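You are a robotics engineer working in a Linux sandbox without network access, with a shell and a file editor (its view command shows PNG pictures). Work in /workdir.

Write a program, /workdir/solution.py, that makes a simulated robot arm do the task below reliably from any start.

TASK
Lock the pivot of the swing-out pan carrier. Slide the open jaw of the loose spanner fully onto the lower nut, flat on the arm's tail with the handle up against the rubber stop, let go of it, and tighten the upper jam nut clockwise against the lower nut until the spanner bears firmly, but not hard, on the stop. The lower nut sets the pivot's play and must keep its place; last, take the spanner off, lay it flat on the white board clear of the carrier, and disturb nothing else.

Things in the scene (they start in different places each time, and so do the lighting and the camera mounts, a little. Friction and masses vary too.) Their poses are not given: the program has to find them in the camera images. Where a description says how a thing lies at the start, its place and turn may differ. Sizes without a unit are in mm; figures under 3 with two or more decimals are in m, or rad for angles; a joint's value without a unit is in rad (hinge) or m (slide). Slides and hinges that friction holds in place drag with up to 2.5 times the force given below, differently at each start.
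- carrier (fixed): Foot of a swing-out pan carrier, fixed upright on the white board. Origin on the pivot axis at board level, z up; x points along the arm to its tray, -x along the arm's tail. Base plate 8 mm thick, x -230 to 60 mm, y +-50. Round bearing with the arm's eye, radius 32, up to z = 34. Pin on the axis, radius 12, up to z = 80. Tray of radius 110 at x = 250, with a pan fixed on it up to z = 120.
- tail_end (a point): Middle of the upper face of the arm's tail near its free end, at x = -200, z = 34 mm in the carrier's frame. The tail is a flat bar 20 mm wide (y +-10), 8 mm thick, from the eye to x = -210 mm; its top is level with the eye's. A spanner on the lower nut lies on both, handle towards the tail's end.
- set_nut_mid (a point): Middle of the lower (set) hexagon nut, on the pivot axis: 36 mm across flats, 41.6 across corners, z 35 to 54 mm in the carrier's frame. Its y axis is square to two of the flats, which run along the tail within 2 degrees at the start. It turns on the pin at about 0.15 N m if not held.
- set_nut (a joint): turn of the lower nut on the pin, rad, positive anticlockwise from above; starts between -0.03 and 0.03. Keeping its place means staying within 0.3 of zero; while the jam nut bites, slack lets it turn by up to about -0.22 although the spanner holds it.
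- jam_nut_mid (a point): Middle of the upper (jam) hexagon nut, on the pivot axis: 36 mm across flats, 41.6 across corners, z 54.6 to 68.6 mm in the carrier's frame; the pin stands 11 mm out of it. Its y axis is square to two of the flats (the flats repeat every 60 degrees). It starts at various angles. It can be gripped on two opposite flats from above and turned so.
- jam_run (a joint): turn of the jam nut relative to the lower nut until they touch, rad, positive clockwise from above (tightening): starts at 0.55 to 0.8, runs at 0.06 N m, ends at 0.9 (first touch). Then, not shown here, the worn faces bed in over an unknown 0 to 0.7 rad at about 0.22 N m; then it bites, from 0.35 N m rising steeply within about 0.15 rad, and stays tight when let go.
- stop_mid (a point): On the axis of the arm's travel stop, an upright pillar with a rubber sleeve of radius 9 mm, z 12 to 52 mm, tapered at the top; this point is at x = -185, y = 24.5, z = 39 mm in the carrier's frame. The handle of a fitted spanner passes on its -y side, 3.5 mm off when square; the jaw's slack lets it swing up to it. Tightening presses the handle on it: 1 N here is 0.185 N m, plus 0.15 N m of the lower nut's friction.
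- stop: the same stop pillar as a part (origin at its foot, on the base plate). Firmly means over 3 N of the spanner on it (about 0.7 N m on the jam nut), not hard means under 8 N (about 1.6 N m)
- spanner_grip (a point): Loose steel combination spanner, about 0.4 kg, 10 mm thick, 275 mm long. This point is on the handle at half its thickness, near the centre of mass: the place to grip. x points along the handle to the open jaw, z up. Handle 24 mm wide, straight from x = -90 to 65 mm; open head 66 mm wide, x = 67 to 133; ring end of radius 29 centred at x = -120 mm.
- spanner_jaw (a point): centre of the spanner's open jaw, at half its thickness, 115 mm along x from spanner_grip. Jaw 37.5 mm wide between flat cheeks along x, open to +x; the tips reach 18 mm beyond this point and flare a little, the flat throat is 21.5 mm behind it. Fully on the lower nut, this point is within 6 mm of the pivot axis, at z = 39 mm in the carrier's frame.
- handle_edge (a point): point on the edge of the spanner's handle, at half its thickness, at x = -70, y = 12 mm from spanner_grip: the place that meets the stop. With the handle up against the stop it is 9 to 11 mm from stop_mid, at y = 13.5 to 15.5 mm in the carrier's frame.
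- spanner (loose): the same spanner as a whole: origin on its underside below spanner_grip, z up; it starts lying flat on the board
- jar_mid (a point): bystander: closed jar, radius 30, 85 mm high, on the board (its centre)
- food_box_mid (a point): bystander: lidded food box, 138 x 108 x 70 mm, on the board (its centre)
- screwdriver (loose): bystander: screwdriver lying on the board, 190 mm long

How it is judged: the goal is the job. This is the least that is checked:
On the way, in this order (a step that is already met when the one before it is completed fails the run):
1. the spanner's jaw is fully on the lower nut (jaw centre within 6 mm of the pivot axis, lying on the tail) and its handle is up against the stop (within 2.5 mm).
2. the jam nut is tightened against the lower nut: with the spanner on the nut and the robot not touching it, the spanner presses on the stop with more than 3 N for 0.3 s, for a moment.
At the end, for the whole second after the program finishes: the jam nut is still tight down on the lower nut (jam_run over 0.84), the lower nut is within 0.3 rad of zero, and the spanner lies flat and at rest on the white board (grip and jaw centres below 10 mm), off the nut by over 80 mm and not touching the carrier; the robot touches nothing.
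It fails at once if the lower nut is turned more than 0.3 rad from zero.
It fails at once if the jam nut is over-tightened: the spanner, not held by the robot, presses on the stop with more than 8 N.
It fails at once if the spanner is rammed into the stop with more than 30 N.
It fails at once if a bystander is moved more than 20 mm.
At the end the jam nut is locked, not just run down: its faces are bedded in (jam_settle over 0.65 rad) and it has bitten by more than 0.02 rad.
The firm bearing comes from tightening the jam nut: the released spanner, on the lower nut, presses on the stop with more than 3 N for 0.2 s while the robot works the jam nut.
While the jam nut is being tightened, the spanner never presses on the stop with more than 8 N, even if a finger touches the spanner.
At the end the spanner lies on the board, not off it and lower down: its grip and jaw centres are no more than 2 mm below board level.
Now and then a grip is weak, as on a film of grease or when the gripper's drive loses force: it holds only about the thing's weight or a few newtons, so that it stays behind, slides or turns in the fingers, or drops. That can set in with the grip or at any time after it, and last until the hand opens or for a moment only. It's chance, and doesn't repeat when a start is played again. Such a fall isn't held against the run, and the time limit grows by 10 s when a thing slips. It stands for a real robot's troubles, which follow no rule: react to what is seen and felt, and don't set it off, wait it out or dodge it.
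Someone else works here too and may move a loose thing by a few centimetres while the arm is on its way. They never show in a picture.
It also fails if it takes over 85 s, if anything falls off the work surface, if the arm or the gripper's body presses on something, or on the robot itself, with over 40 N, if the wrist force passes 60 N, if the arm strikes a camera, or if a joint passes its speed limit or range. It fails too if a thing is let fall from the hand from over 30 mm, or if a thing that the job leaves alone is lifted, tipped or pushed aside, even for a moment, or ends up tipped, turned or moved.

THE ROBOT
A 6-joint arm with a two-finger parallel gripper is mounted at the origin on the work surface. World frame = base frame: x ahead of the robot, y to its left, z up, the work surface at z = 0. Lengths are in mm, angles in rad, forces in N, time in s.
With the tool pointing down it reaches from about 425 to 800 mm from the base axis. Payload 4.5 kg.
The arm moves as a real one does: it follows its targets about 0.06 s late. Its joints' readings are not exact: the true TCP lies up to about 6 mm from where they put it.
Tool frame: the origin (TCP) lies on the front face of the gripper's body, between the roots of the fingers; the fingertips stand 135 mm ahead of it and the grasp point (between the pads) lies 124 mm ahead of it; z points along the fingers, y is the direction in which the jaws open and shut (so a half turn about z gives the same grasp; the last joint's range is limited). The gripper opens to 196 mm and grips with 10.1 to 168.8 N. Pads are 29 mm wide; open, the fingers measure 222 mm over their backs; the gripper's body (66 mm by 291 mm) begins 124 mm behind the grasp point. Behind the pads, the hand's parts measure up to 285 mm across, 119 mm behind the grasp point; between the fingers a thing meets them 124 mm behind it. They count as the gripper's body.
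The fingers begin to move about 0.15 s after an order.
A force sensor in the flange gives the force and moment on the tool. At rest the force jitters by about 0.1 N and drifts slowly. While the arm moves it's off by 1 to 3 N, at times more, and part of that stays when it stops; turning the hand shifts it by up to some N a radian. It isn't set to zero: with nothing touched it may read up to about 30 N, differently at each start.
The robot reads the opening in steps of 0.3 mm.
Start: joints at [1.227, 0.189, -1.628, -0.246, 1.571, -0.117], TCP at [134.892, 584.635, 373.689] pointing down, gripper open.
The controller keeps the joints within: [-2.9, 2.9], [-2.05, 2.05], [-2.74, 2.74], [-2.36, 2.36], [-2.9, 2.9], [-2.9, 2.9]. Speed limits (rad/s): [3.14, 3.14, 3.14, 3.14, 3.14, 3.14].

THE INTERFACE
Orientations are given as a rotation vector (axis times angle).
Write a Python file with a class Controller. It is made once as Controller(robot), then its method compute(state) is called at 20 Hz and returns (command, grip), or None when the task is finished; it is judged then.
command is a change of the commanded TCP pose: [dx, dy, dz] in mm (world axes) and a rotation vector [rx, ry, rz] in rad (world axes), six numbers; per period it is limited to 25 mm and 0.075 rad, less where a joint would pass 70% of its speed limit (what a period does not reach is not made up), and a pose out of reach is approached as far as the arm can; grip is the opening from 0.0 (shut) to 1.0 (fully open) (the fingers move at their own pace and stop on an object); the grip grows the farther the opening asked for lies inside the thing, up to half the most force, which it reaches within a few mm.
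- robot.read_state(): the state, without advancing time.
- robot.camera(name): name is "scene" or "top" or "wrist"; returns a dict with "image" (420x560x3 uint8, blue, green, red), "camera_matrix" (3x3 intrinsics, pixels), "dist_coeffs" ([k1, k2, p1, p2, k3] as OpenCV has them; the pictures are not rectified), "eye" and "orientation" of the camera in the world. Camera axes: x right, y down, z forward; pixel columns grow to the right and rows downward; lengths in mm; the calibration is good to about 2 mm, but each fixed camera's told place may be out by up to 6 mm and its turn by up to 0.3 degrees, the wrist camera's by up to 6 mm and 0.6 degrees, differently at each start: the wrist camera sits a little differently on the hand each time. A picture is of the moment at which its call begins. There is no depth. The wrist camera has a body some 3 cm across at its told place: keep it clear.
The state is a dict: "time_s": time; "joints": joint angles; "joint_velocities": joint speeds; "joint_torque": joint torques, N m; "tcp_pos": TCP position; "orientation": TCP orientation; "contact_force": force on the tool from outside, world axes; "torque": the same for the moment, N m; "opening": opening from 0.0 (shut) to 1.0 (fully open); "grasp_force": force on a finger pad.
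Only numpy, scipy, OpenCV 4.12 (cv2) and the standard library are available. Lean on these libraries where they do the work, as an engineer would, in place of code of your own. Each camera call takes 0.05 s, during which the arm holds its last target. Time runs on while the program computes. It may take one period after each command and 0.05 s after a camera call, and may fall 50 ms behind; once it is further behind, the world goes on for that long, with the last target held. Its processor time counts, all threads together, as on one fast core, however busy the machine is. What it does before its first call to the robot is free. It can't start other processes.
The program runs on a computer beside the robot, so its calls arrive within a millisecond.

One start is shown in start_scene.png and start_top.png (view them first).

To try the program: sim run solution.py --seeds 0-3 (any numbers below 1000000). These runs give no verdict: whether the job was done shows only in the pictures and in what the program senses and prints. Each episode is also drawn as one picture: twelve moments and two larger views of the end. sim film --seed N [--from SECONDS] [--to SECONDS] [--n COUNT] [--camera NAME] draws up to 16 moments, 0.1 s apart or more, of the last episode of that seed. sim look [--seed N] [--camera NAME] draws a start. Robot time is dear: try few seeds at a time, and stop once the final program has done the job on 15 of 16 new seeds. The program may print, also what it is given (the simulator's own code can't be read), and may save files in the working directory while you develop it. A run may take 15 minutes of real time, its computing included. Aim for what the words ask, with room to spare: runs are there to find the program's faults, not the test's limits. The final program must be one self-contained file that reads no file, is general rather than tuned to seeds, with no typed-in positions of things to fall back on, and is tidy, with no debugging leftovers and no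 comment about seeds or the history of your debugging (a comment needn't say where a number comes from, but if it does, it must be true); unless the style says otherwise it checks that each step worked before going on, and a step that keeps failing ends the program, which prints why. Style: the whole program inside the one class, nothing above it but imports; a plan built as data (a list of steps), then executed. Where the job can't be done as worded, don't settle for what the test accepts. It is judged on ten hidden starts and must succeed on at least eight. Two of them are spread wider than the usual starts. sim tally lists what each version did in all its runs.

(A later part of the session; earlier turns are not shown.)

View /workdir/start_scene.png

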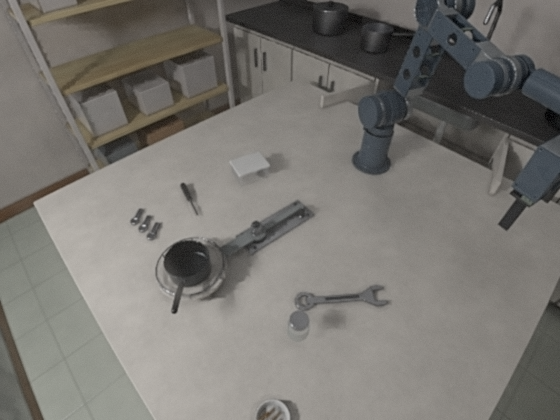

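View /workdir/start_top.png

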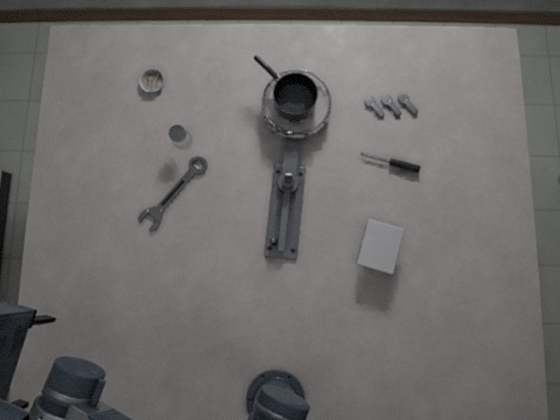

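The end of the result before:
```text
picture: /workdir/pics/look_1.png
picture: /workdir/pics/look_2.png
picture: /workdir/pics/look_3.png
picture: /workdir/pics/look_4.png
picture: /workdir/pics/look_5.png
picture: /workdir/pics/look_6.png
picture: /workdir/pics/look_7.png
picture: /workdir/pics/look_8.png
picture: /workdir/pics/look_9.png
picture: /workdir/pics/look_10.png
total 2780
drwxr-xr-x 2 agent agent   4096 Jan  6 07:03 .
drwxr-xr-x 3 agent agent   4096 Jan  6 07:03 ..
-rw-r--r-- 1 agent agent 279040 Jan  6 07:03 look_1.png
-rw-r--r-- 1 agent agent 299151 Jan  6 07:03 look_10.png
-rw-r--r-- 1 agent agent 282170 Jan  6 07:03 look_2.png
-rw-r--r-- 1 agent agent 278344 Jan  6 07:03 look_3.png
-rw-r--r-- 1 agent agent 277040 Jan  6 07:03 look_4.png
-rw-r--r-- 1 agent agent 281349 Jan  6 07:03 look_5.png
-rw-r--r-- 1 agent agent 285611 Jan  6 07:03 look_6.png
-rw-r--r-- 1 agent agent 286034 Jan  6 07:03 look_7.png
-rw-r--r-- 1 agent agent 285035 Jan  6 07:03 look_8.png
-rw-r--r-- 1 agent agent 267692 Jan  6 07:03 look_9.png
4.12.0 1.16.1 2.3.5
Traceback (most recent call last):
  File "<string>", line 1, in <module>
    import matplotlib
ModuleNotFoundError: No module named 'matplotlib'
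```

```bash
cd /workdir; python3 -c "
import cv2,numpy as np
I=[cv2.imread(f'pics/look_{i}.png') for i in range(1,10)]
print(I[0].shape)
cv2.imwrite('m.png',np.vstack([np.hstack(I[i*3:i*3+3]) for i in range(3)]))"
```

View /workdir/m.png

```text
(420, 560, 3)
```

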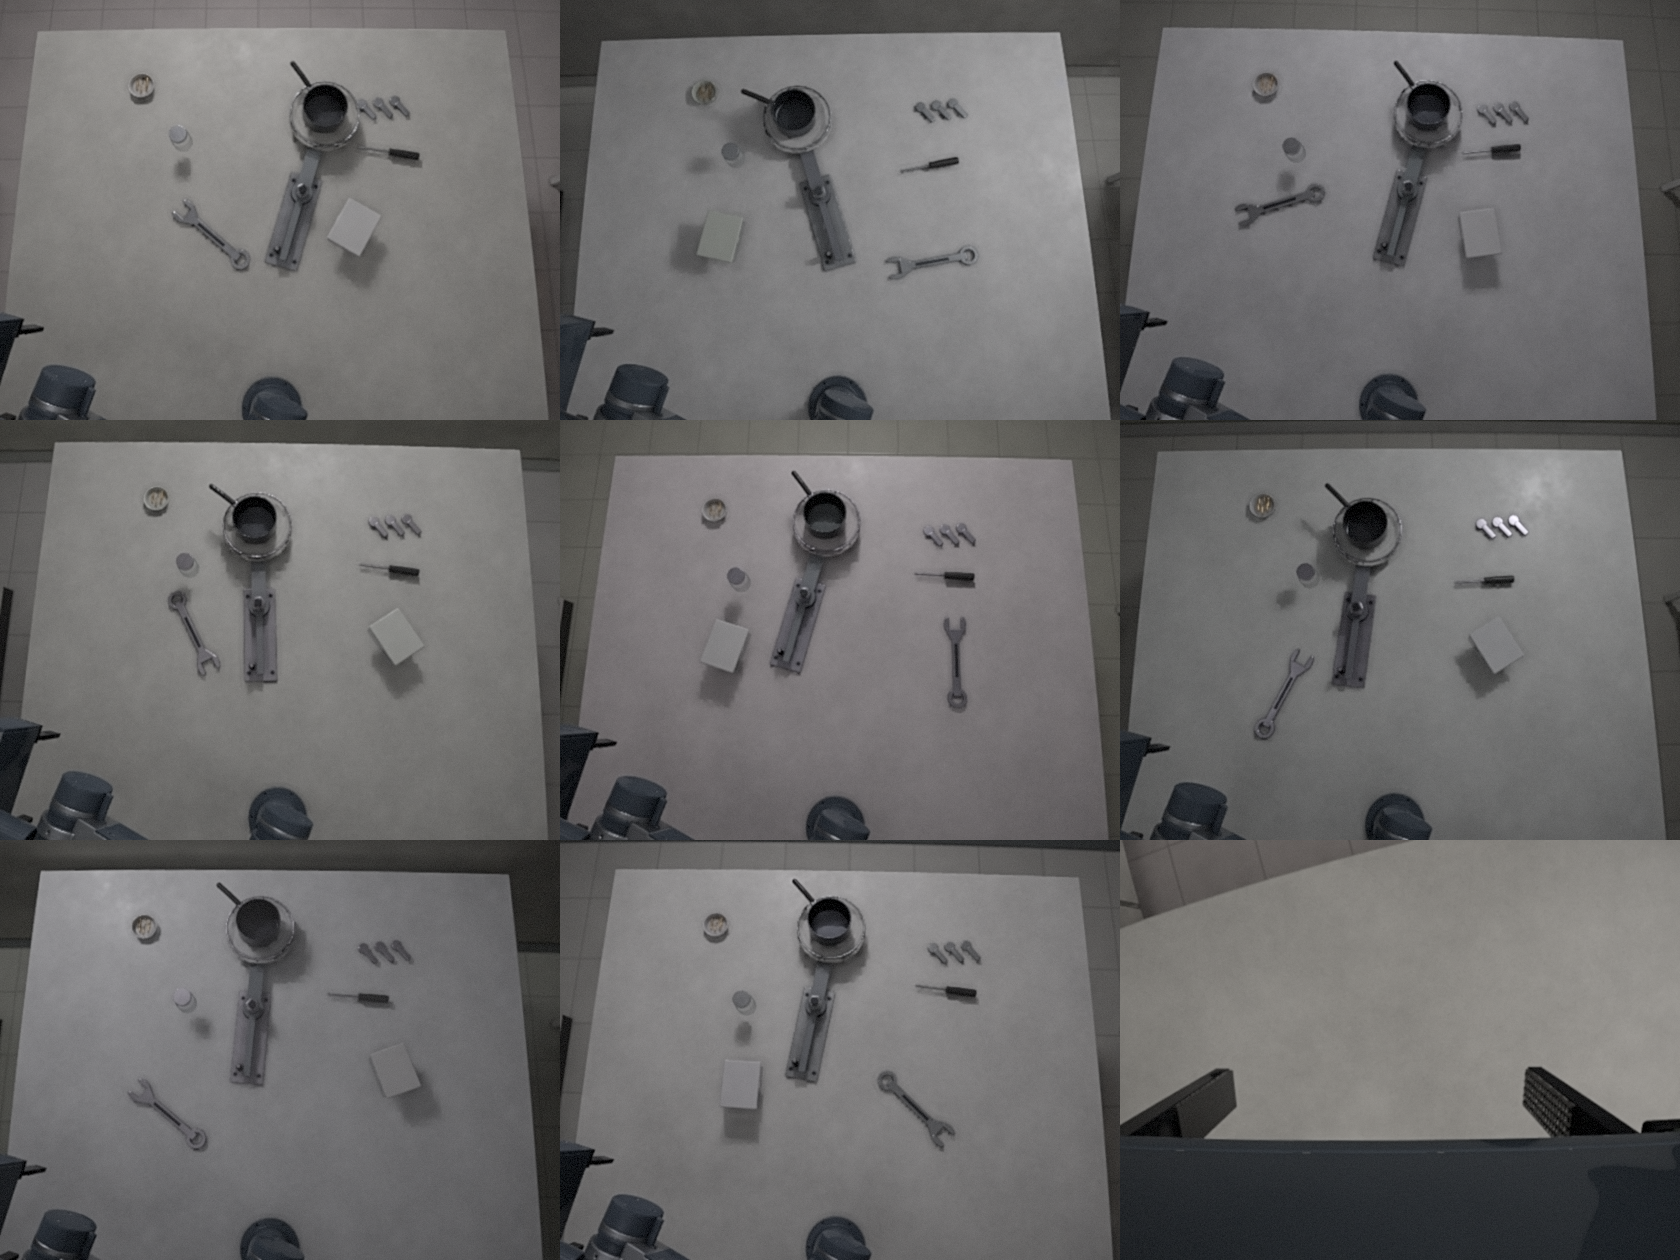

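```bash
cd /workdir; mkdir -p d; cat > p0.py <<'E'
import numpy as np, pickle, time
from scipy.spatial.transform import Rotation as R
class Controller:
    def __init__(s, robot):
        s.r=robot
    def compute(s, st):
        np.set_printoptions(precision=4,suppress=True)
        print(st)
        D={n:s.r.camera(n) for n in ('top','scene','wrist')}
        for n,c in D.items(): print(n,{k:v for k,v in c.items() if k!='image'})
        Rt=R.from_rotvec(st['orientation']); c=D['wrist']
        print(Rt.as_matrix()); print(Rt.inv().apply(np.array(c['eye'])-st['tcp_pos']), (Rt.inv()*R.from_rotvec(c['orientation'])).as_matrix())
        pickle.dump((st,D),open(f'd/start_{int(time.time()*1000)}.pk','wb'))
        return None
E
sim run p0.py --seeds 0-1; ls d
```

```text
seed 0: ran (1.45 s)
  peaks (forces smoothed over 0.04 s; joint_speed as a share of its limit): {'wrist_N': 0.03, 'joint_speed': 0.0}
  printed:
    {'time_s': 0.0, 'joints': array([ 1.227 ,  0.1893, -1.628 , -0.2456,  1.5708, -0.117 ]), 'joint_velocities': array([ 0.0008, -0.0004, -0.0016, -0.0012, -0.0011,  0.0002]), 'joint_torque': array([  0.0259, -37.2309,  31.4109,  -8.2474,  -0.008 ,   0.0135]), 'tcp_pos': array([134.8845, 584.612 , 373.3024]), 'orientation': array([ 2.4582,  1.9555, -0.0012]), 'contact_force': array([  6.0734,  11.358 , -19.0045]), 'torque': array([ 0.2956, -0.3662, -0.1236]), 'grasp_force': 0.0, 'opening': 1.0}
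    top {'camera_matrix': array([[425.4333,   0.    , 278.228 ],
           [  0.    , 425.4333, 208.152 ],
           [  0.    ,   0.    ,   1.    ]]), 'dist_coeffs': array([-0.044,  0.   ,  0.   ,  0.   ,  0.   ]), 'eye': array([ 338.0815,  -16.6579, 1282.6195]), 'orientation': array([-2.1165,  2.1317, -0.2018])}
    scene {'camera_matrix': array([[320.2801,   0.    , 278.2682],
           [  0.    , 320.2801, 209.9058],
           [  0.    ,   0.    ,   1.    ]]), 'dist_coeffs': array([-0.0645,  0.    ,  0.    ,  0.    ,  0.    ]), 'eye': array([1028.3013,  521.7574,  911.1431]), 'orientation': array([-0.9697, -2.5649,  0.9219])}
    wrist {'camera_matrix': array([[379.678 ,   0.    , 275.6818],
           [  0.    , 379.678 , 206.4253],
           [  0.    ,   0.    ,   1.    ]]), 'dist_coeffs': array([-0.1059,  0.    ,  0.    ,  0.    ,  0.    ]), 'eye': array([165.7315, 657.6994, 483.3012]), 'orientation': array([ 2.903 , -0.3288, -0.0354])}
    [[ 0.2249  0.9744 -0.0003]
     [ 0.9744 -0.2249 -0.0008]
     [-0.0009 -0.0001 -1.    ]]
    [  78.0542   13.611  -110.0695] [[ 0.0013 -0.9758 -0.2185]
     [ 1.      0.0011  0.0011]
     [-0.0009 -0.2185  0.9758]]
seed 1: ran (1.45 s)
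  peaks (forces smoothed over 0.04 s; joint_speed as a share of its limit): {'wrist_N': 0.03, 'joint_speed': 0.0}
  printed:
    {'time_s': 0.0, 'joints': array([ 1.227 ,  0.1893, -1.628 , -0.2456,  1.5708, -0.117 ]), 'joint_velocities': array([-0.0001,  0.0002, -0.0014, -0.0007,  0.0015,  0.0013]), 'joint_torque': array([  0.0332, -37.2752,  31.4276,  -8.2424,   0.0293,   0.0315]), 'tcp_pos': array([134.8836, 584.6121, 373.301 ]), 'orientation': array([ 2.4582,  1.9555, -0.0012]), 'contact_force': array([  1.6043, -11.0526,  -4.9066]), 'torque': array([-0.1195,  0.0383, -0.1141]), 'grasp_force': 0.0, 'opening': 1.0}
    top {'camera_matrix': array([[425.4333,   0.    , 278.228 ],
           [  0.    , 425.4333, 208.152 ],
           [  0.    ,   0.    ,   1.    ]]), 'dist_coeffs': array([-0.044,  0.   ,  0.   ,  0.   ,  0.   ]), 'eye': array([ 320.5755,   -6.0853, 1303.6789]), 'orientation': array([-2.096 ,  2.139 , -0.2038])}
    scene {'camera_matrix': array([[320.2801,   0.    , 278.2682],
           [  0.    , 320.2801, 209.9058],
           [  0.    ,   0.    ,   1.    ]]), 'dist_coeffs': array([-0.0645,  0.    ,  0.    ,  0.    ,  0.    ]), 'eye': array([1031.0947,  500.3436,  872.7685]), 'orientation': array([-1.0089, -2.5407,  0.9185])}
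    wrist {'camera_matrix': array([[379.678 ,   0.    , 275.6818],
           [  0.    , 379.678 , 206.4253],
           [  0.    ,   0.    ,   1.    ]]), 'dist_coeffs': array([-0.1059,  0.    ,  0.    ,  0.    ,  0.    ]), 'eye': array([165.7314, 657.6995, 483.2981]), 'orientation': array([ 2.903 , -0.3288, -0.0354])}
    [[ 0.2249  0.9744 -0.0003]
     [ 0.9744 -0.2249 -0.0008]
     [-0.0009 -0.0001 -1.    ]]
    [  78.0543   13.6116 -110.068 ] [[ 0.0013 -0.9758 -0.2185]
     [ 1.      0.0011  0.0011]
     [-0.0009 -0.2185  0.9758]]
2 run
start_1799219043830.pk
start_1799219044060.pk
```

```bash
cd /workdir; cat > t1.py <<'E'
import numpy as np, cv2, pickle, glob
from scipy.spatial.transform import Rotation as R
def proj(c,P):
    Q=R.from_rotvec(c['orientation']).inv().apply(P.reshape(-1,3)-c['eye'])
    u=Q[:,:2]/Q[:,2:]; u=u*(1+c['dist_coeffs'][0]*(u**2).sum(1,keepdims=True))
    K=c['camera_matrix']; return (u*[K[0,0],K[1,1]]+K[:2,2]).reshape(P.shape[:-1]+(2,))
def rect(c,x0,x1,y0,y1,z,s):
    X,Y=np.meshgrid(np.arange(x1,x0,-s),np.arange(y1,y0,-s),indexing='ij')
    m=proj(c,np.stack([X,Y,X*0+z],-1)).astype('f4')
    return cv2.remap(c['image'],m,None,cv2.INTER_CUBIC)
if __name__=='__main__':
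    o=[]
    for f in sorted(glob.glob('d/start*')):
        st,D=pickle.load(open(f,'rb'))
        o.append(np.hstack([rect(D[n],200,900,-500,500,5,1.) for n in('top','scene')]))
    cv2.imwrite('m.png',cv2.convertScaleAbs(np.vstack(o),alpha=1.5))
E
python3 t1.py
```

View /workdir/m.png

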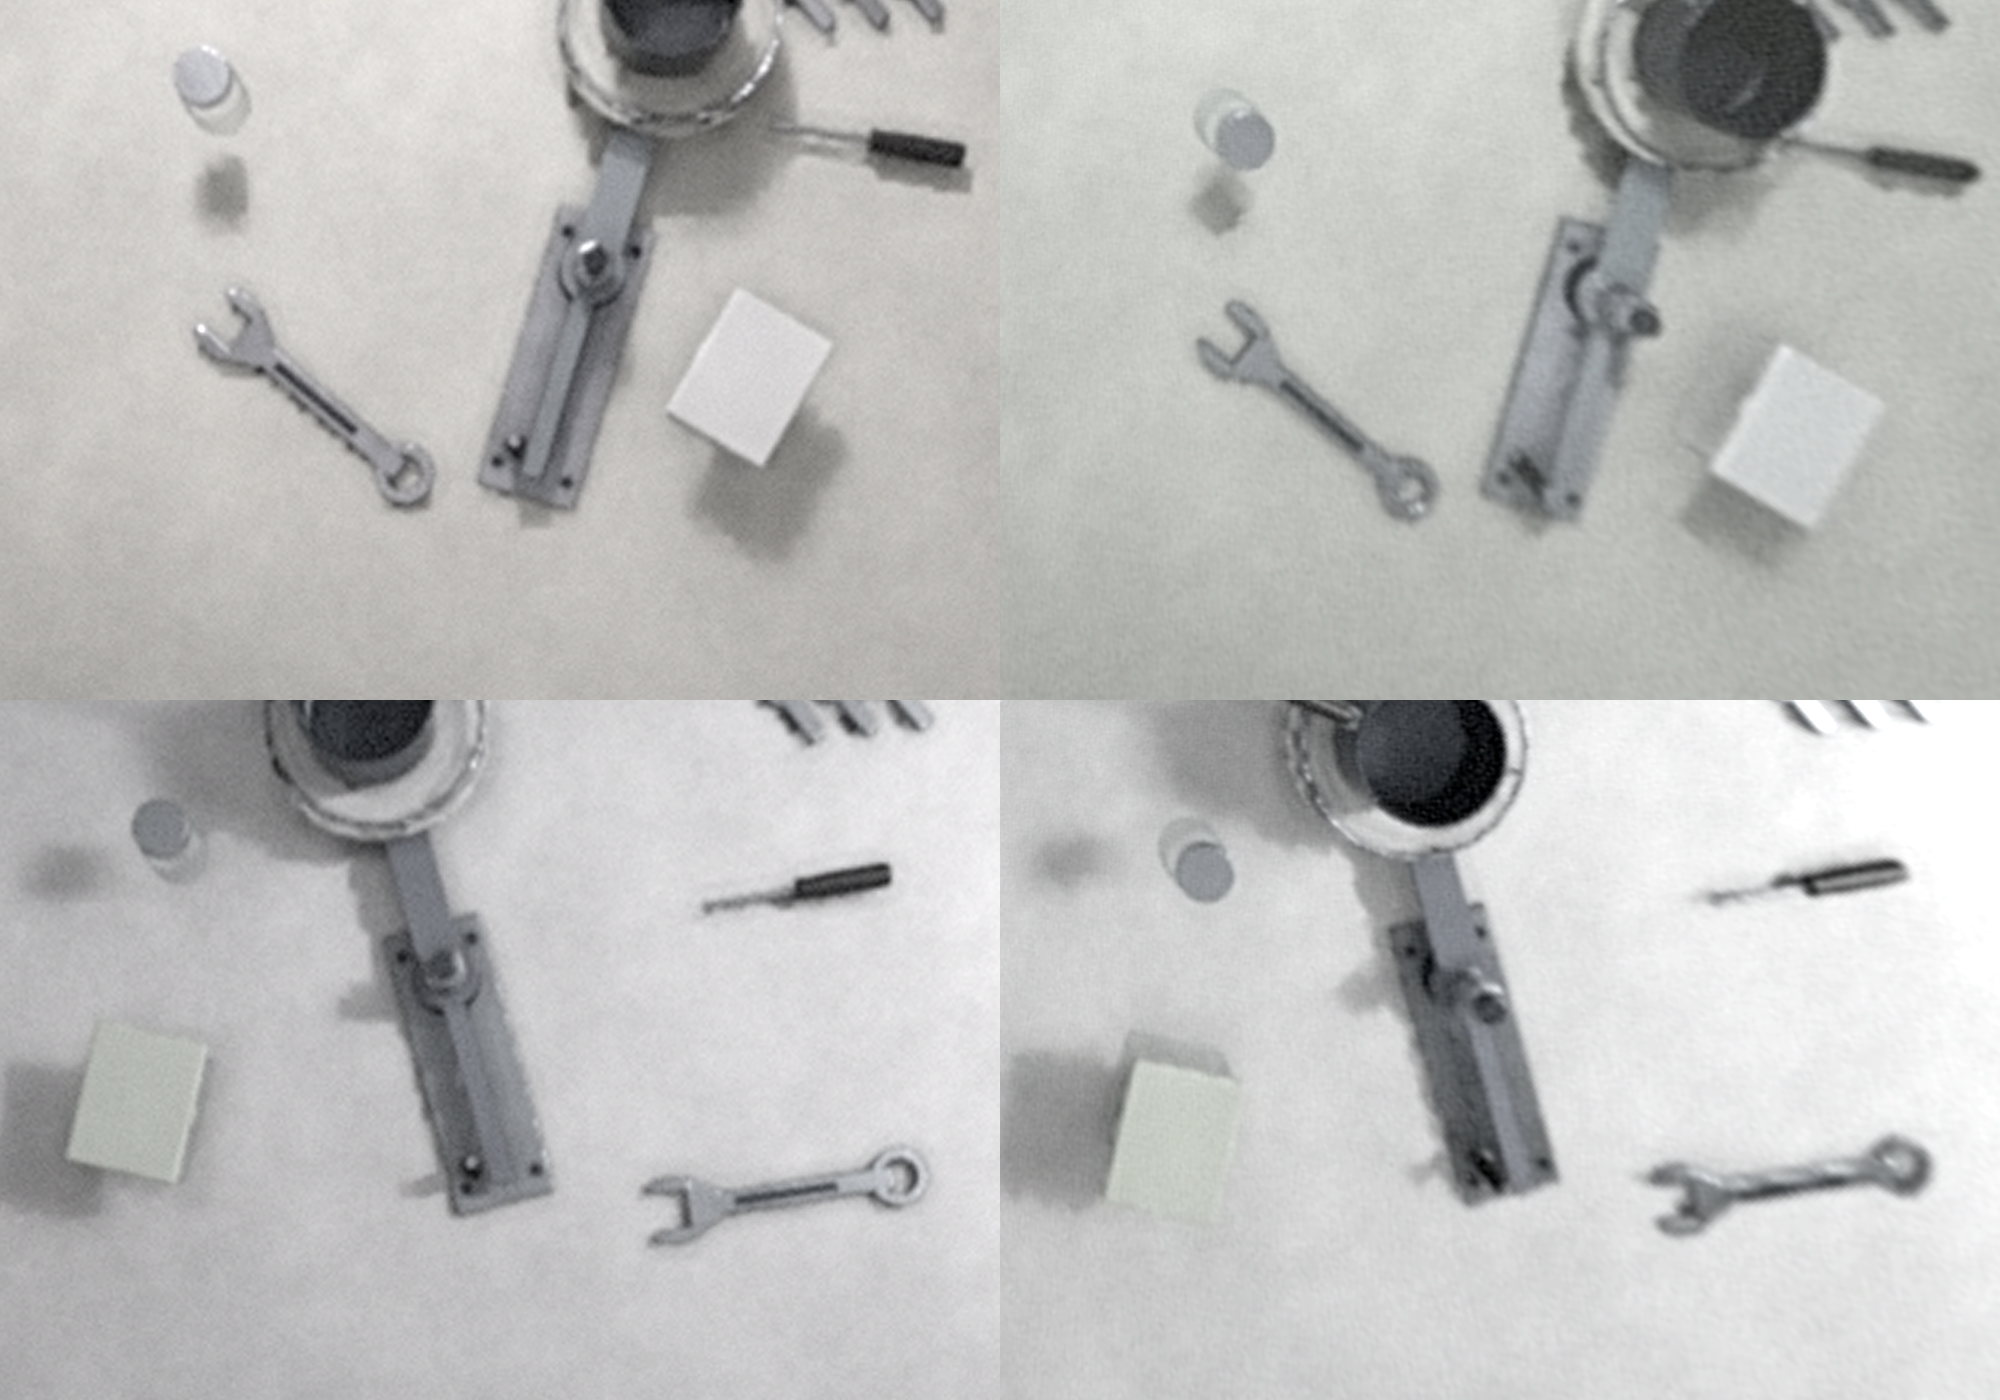

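```bash
cd /workdir; cat > p1.py <<'E'
import numpy as np, pickle, time
from scipy.spatial.transform import Rotation as R
class Controller:
    def __init__(s, robot):
        s.r=robot; s.g=s.run(); s.grip=0.35; s.p=None; s.log=[]; s.pics=[]
    def compute(s, st):
        s.st=st; s.log.append(dict(st,cmd=s.p))
        if s.p is None: s.p=np.array(st['tcp_pos']); s.R=R.from_rotvec(st['orientation'])
        try: p,Rr=next(s.g)
        except StopIteration:
            pickle.dump((s.log,s.pics),open('d/p1.pk','wb')); return None
        c=np.r_[p-s.p,(Rr*s.R.inv()).as_rotvec()]; s.p=p; s.R=Rr
        return c,s.grip
    def go(s,p,yaw,v=300):
        p=np.array(p,float)+[0,0,135]; R1=R.from_euler('z',yaw)*R.from_euler('x',np.pi); p0=s.p; R0=s.R; w=(R1*R0.inv()).as_rotvec()
        n=int(max(np.linalg.norm(p-p0)/v,np.linalg.norm(w)/0.9,.2)*20)+1
        for i in range(1,n+1):
            a=(1-np.cos(np.pi*i/n))/2
            yield p0+a*(p-p0),R.from_rotvec(a*w)*R0
        for i in range(6): yield s.p,s.R
    def pic(s):
        s.pics.append((s.r.read_state(),s.r.camera('wrist'))); print(s.st['time_s'],s.st['tcp_pos']-s.p,s.st['contact_force'].round(2),s.st['torque'].round(3),s.st['joints'].round(2))
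    def run(s):
        g=np.array([503.5,185.8]); h=.858
        yield from s.go([*g,130],h); s.pic()
        yield from s.go([*g,30],h); s.pic()
        yield from s.go([*g,130],h)
        c=np.array([625,-90]); h=-.275; d=np.array([np.cos(h),np.sin(h)])
        yield from s.go([*(c-160*d),130],h); s.pic()
        yield from s.go([*(c-160*d),60],h); s.pic()
        yield from s.go([*(c-100*d),60],h); s.pic()
        yield from s.go([*(c-100*d),100],h)
        yield from s.go([*(c-50*d),100],h); s.pic()
        yield from s.go([*c,100],h); s.pic()
        yield from s.go([*c,100],h+.8); s.pic()
        yield from s.go([*c,100],h-.8); s.pic()
        yield from s.go([*(g+[0,-90]),100],h)
        yield from s.go([*(g+[30,-90]),12],h)
        f0=s.st['contact_force'][2]
        while s.st['contact_force'][2]-f0<6 and s.p[2]>125:
            yield s.p-[0,0,.4],s.R
            print(s.p[2]-135,s.st['tcp_pos'][2]-135,s.st['contact_force'][2]-f0)
        for i in range(6):
            yield s.p,s.R
            print(s.p[2]-135,s.st['tcp_pos'][2]-135,s.st['contact_force'][2]-f0)
        yield from s.go([*(g+[30,-90]),12],h)
E
sim run p1.py --seeds 0; python3 -c "
import cv2,numpy as np,pickle
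L,P=pickle.load(open('d/p1.pk','rb'))
I=[cv2.resize(c['image'][:320],None,fx=1.2,fy=1.2) for s,c in P]
cv2.imwrite('m.png',np.vstack([np.hstack(I[i*3:i*3+3]) for i in range(3)]))"
```

View /workdir/m.png

```text
seed 0: ran (17.25 s)
  peaks (forces smoothed over 0.04 s; joint_speed as a share of its limit): {'wrist_N': 23.01, 'joint_speed': 0.54}
  printed:
    2.15 [-0.06309212 -0.0536869   0.51606781] [  9.28  10.55 -19.86] [ 0.197 -0.42  -0.131] [ 0.22  0.16 -2.06 -0.64  1.57 -0.64]
    2.85 [ 0.07657103 -0.00594418  0.204695  ] [  8.93   9.6  -19.28] [ 0.169 -0.402 -0.123] [ 0.22  0.39 -2.19 -1.01  1.57 -0.64]
    5.15 [-0.01304259  0.141862    0.24219961] [ 11.48   2.46 -19.59] [-0.075 -0.302 -0.084] [-0.25 -0.   -2.24 -0.66  1.57  0.03]
    5.75 [-0.10573756  0.08334219  0.39290695] [ 11.94   1.99 -19.29] [-0.08  -0.3   -0.088] [-0.25  0.18 -2.36 -0.96  1.57  0.03]
    6.35 [ 0.47174238 -0.01522849  1.38678832] [ 12.08   2.42 -19.08] [-0.066 -0.3   -0.078] [-0.25  0.3  -2.17 -0.9   1.57  0.03]
    7.5 [-0.20125178 -0.03596637  0.06577753] [ 11.96   1.69 -19.34] [-0.081 -0.308 -0.085] [-0.25  0.32 -1.96 -0.71  1.57  0.02]
    8.1 [-0.04931748  0.06190357  0.3635863 ] [ 12.1    2.63 -19.1 ] [-0.071 -0.303 -0.084] [-0.25  0.43 -1.79 -0.65  1.57  0.02]
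    9.35 [-0.12028155 -0.02536131  0.29254714] [ 10.58   7.86 -19.21] [ 0.088 -0.405 -0.111] [-0.25  0.43 -1.79 -0.65  1.57 -0.78]
    11.5 [-0.02700544 -0.13905483  0.44206091] [  7.58  -2.5  -19.8 ] [-0.123 -0.069 -0.04 ] [-0.25  0.43 -1.79 -0.65  1.57  0.82]
    11.599999999999994 12.522823022794853 -0.29844994183111595
    11.199999999999989 12.747678800014057 0.2654109335335946
    10.799999999999983 12.792239946307944 0.3096047260587689
    10.399999999999977 12.50151521786782 0.11303299051773763
    9.999999999999972 12.069810443231631 -0.2617643262083398
    9.599999999999966 11.562343184561286 -0.002654046003677024
    9.19999999999996 10.95659815427743 0.026044195893582867
    8.799999999999955 10.332361271163904 0.2625883078085849
    8.399999999999949 9.745798341276668 0.38834590136080394
    7.999999999999943 9.200041979440243 0.48309839374186225
    7.5999999999999375 8.69144005607231 0.3977796009144008
    7.199999999999932 8.210079051868377 0.5836756070336762
    6.799999999999926 7.748397476542209 0.22773795919386686
    6.39999999999992 7.303675246070156 0.70772498279727
    5.999999999999915 6.874012161905995 0.2713698819229151
    5.599999999999909 6.448937068122291 0.2655359553612868
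    5.199999999999903 6.033964267224519 0.5032734041275937
    4.799999999999898 5.6212682782286265 0.3428966721208475
    4.399999999999892 5.211647818014995 0.2816870851607831
    3.9999999999998863 4.806409505111873 0.19633780351846042
    3.5999999999998806 4.402063180089499 0.2515008824035796
    3.199999999999875 3.9979654385104766 0.48917832370164405
    2.7999999999998693 3.5966003471104386 0.28077387714404267
    2.3999999999998636 3.1951009914819792 0.19083005385043705
    1.999999999999858 2.794143130242901 -0.0970729532035044
    1.5999999999998522 2.392469852950825 -0.05400627162821081
    1.1999999999998465 1.9918694229426706 -0.06045381983757636
    0.7999999999998408 1.5917699047369922 0.03208377427773712
    0.39999999999983515 1.1903123371375557 0.03379838529759027
    -1.7053025658242404e-13 0.790499716513267 0.08369789443034392
    -0.4000000000001762 0.3923621386910554 -0.08200143908345581
    -0.8000000000001819 -0.009616756704616591 -0.06430737583396606
    -1.2000000000001876 -0.40957819189154065 0.5247110490469105
    -1.6000000000001933 -0.7420166821632677 14.689633570808251
    -1.6000000000001933 -0.758684834398224 21.302589004905176
    -1.6000000000001933 -0.7538782149434837 19.585282290481565
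    -1.6000000000001933 -0.7521375354474742 19.536084898772483
    -1.6000000000001933 -0.7518282828875442 19.294208427773803
    -1.6000000000001933 -0.7534397864721711 19.51599707015214
    -1.6000000000001933 -0.7541056134275834 19.322940094745842
seed 0 drawn, picture: /workdir/pics/film_3_0.png
1 run
```

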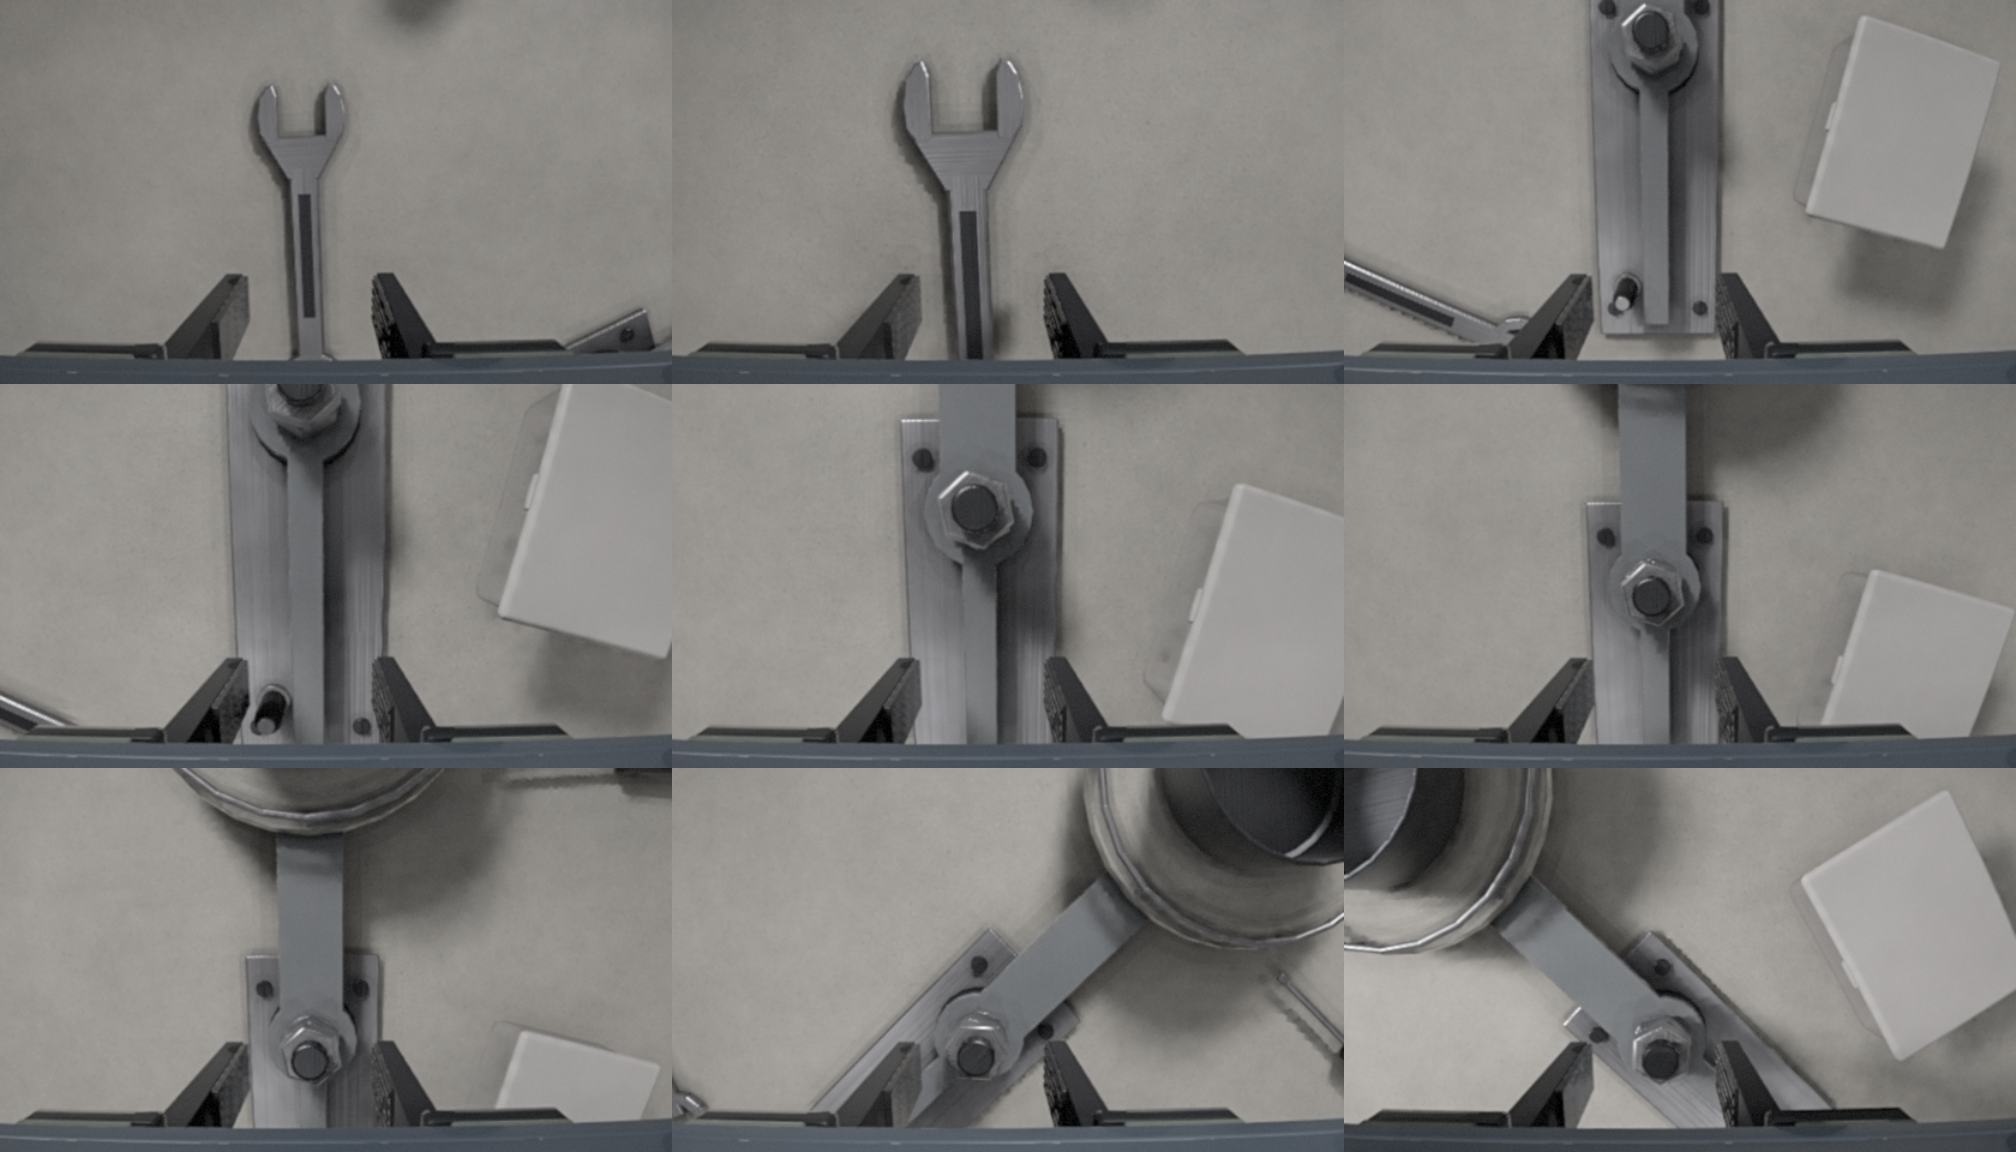

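```bash
cd /workdir; cat > t2.py <<'E'
from t1 import *
L,P=pickle.load(open('d/p1.pk','rb'))
def loc(c,o,h,x0,x1,y0,y1,z,s,grid=10):
    X,Y=np.meshgrid(np.arange(x0,x1,s),np.arange(y1,y0,-s))
    W=np.stack([o[0]+X*np.cos(h)-Y*np.sin(h),o[1]+X*np.sin(h)+Y*np.cos(h),X*0+z],-1)
    I=cv2.remap(c['image'],proj(c,W).astype('f4'),None,cv2.INTER_CUBIC)
    I=cv2.convertScaleAbs(I,alpha=1.6)
    for x in range(x0,x1,grid):
        for y in range(y0,y1,grid):
            cv2.circle(I,(round((x-x0)/s),round((y1-y)/s)),2 if x%50==0 or y==0 else 1,(0,0,255),-1)
    return I
if __name__=='__main__':
    a=[loc(P[i][1],(503.5,185.8),.858,-150,150,-50,50,10,1/6) for i in (0,1)]
    a+=[loc(P[2][1],(625,-90),-.275,-240,60,-60,60,8,1/6)]
    cv2.imwrite('m.png',np.vstack(a))
    a=[np.hstack([loc(P[i][1],(625,-90),-.275,-50,70,-60,60,z,1/5) for z in (8,34,68.6)]) for i in (4,5,6)]
    cv2.imwrite('m2.png',np.vstack(a))
E
python3 t2.py
```

View /workdir/m.png

View /workdir/m2.png

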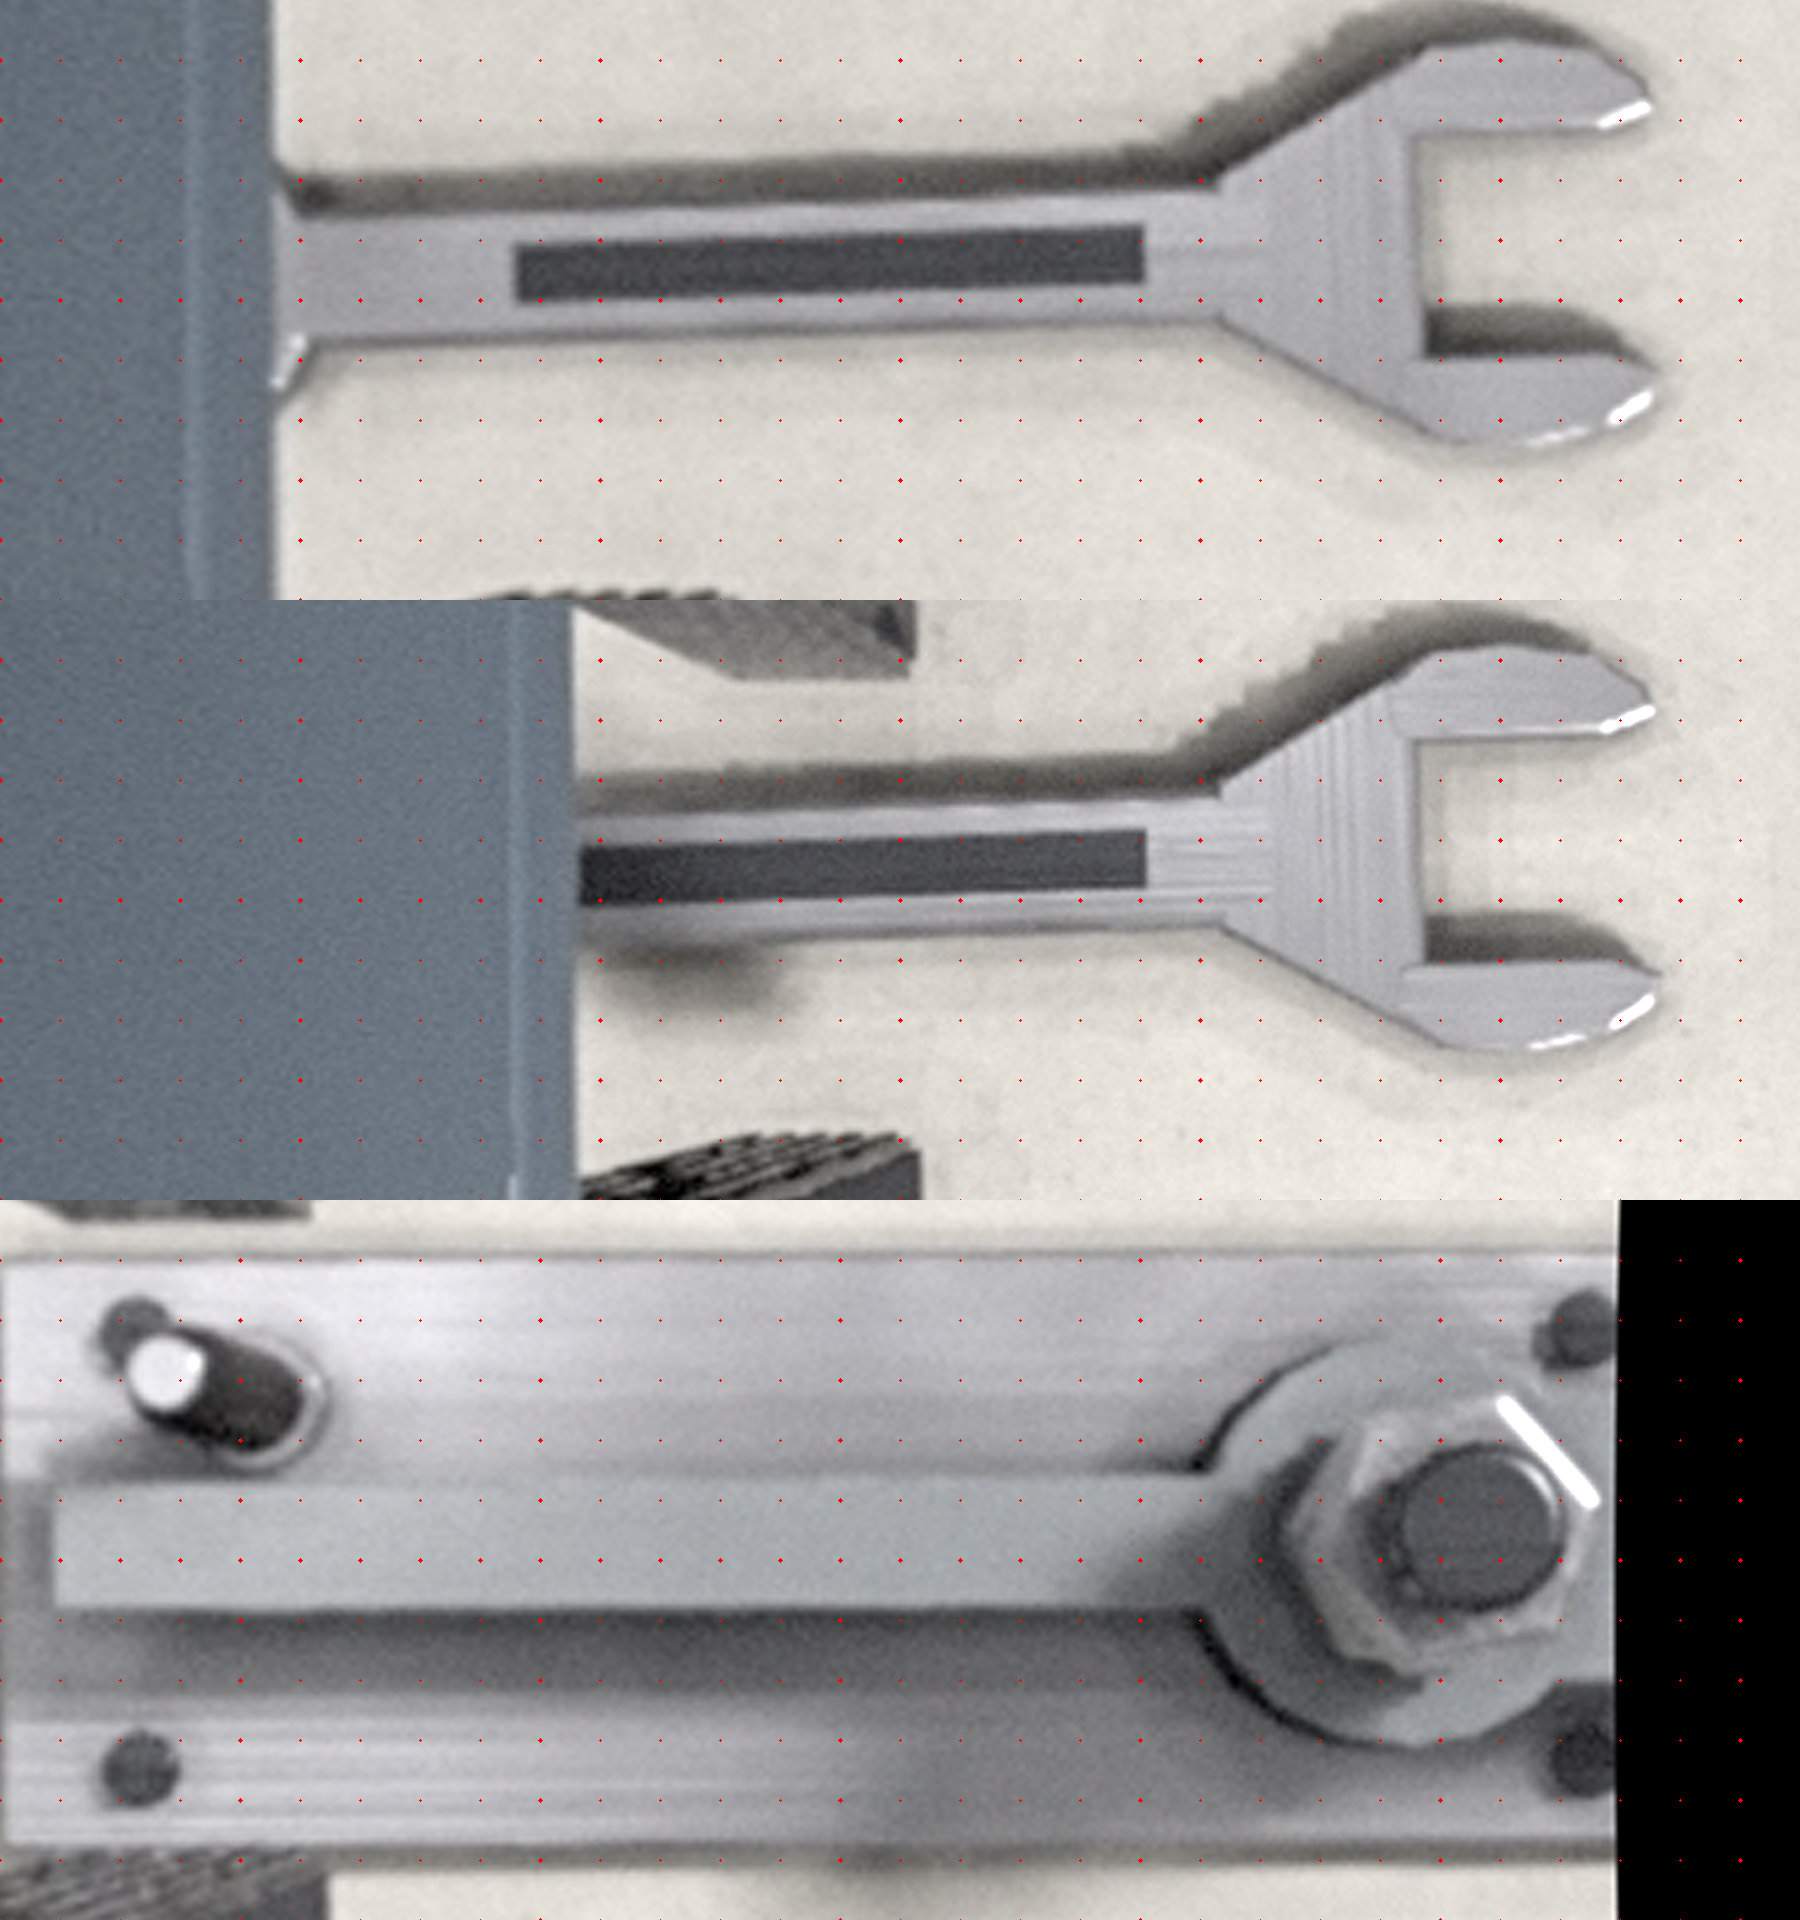

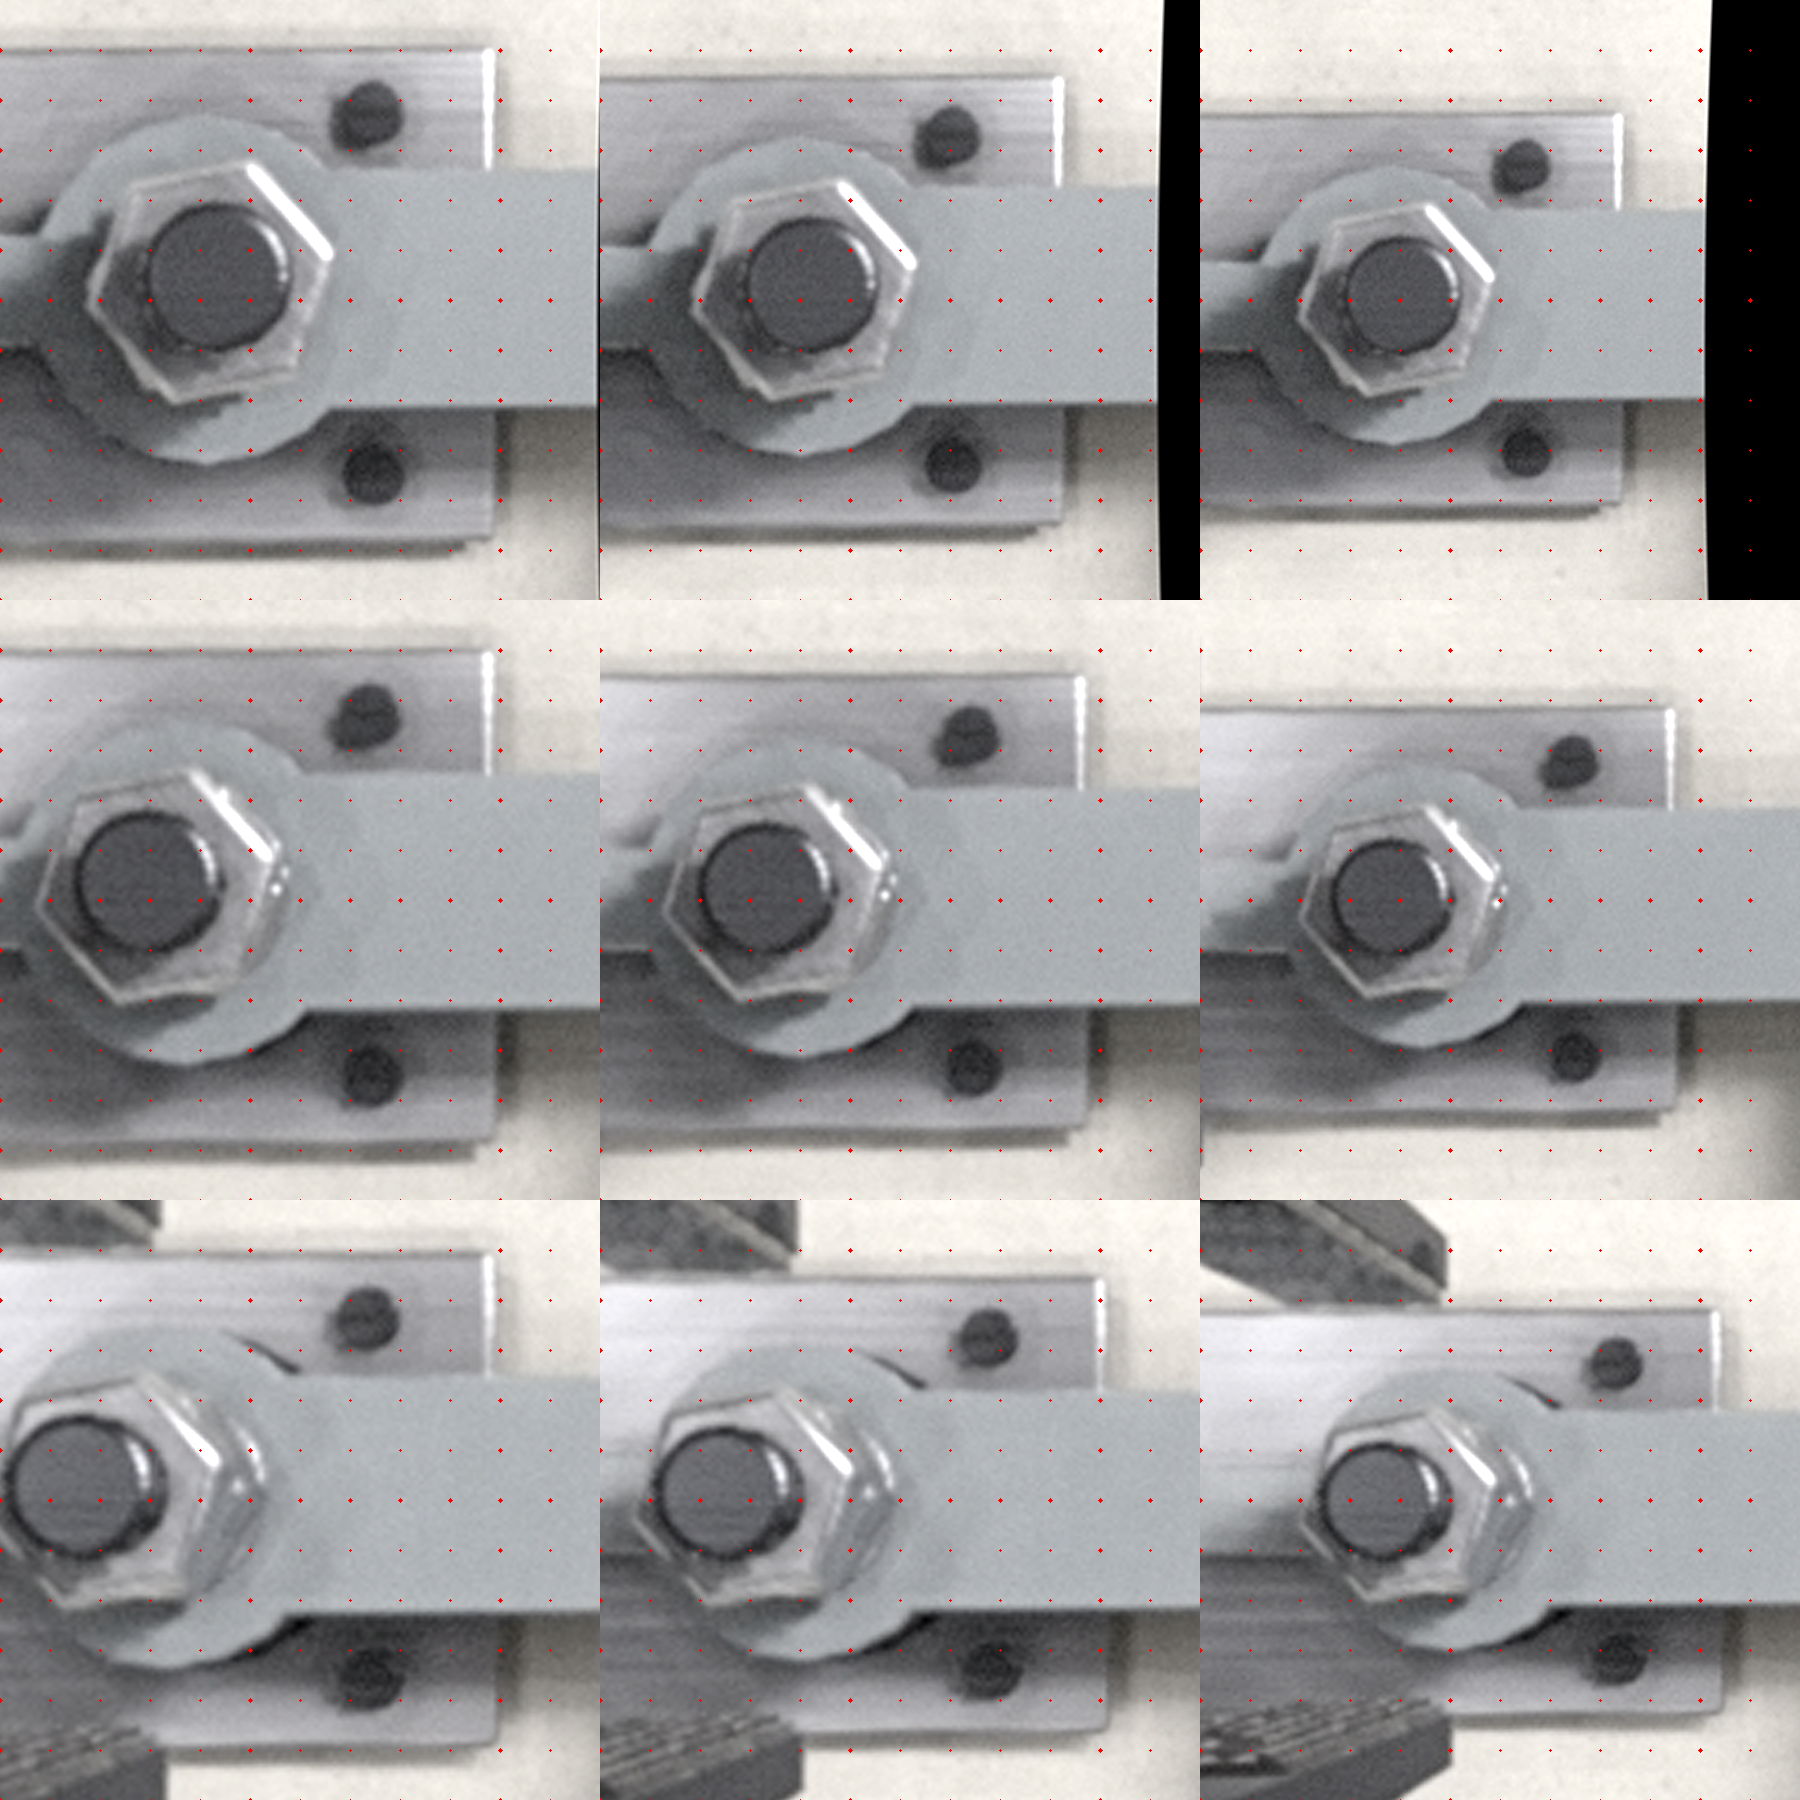

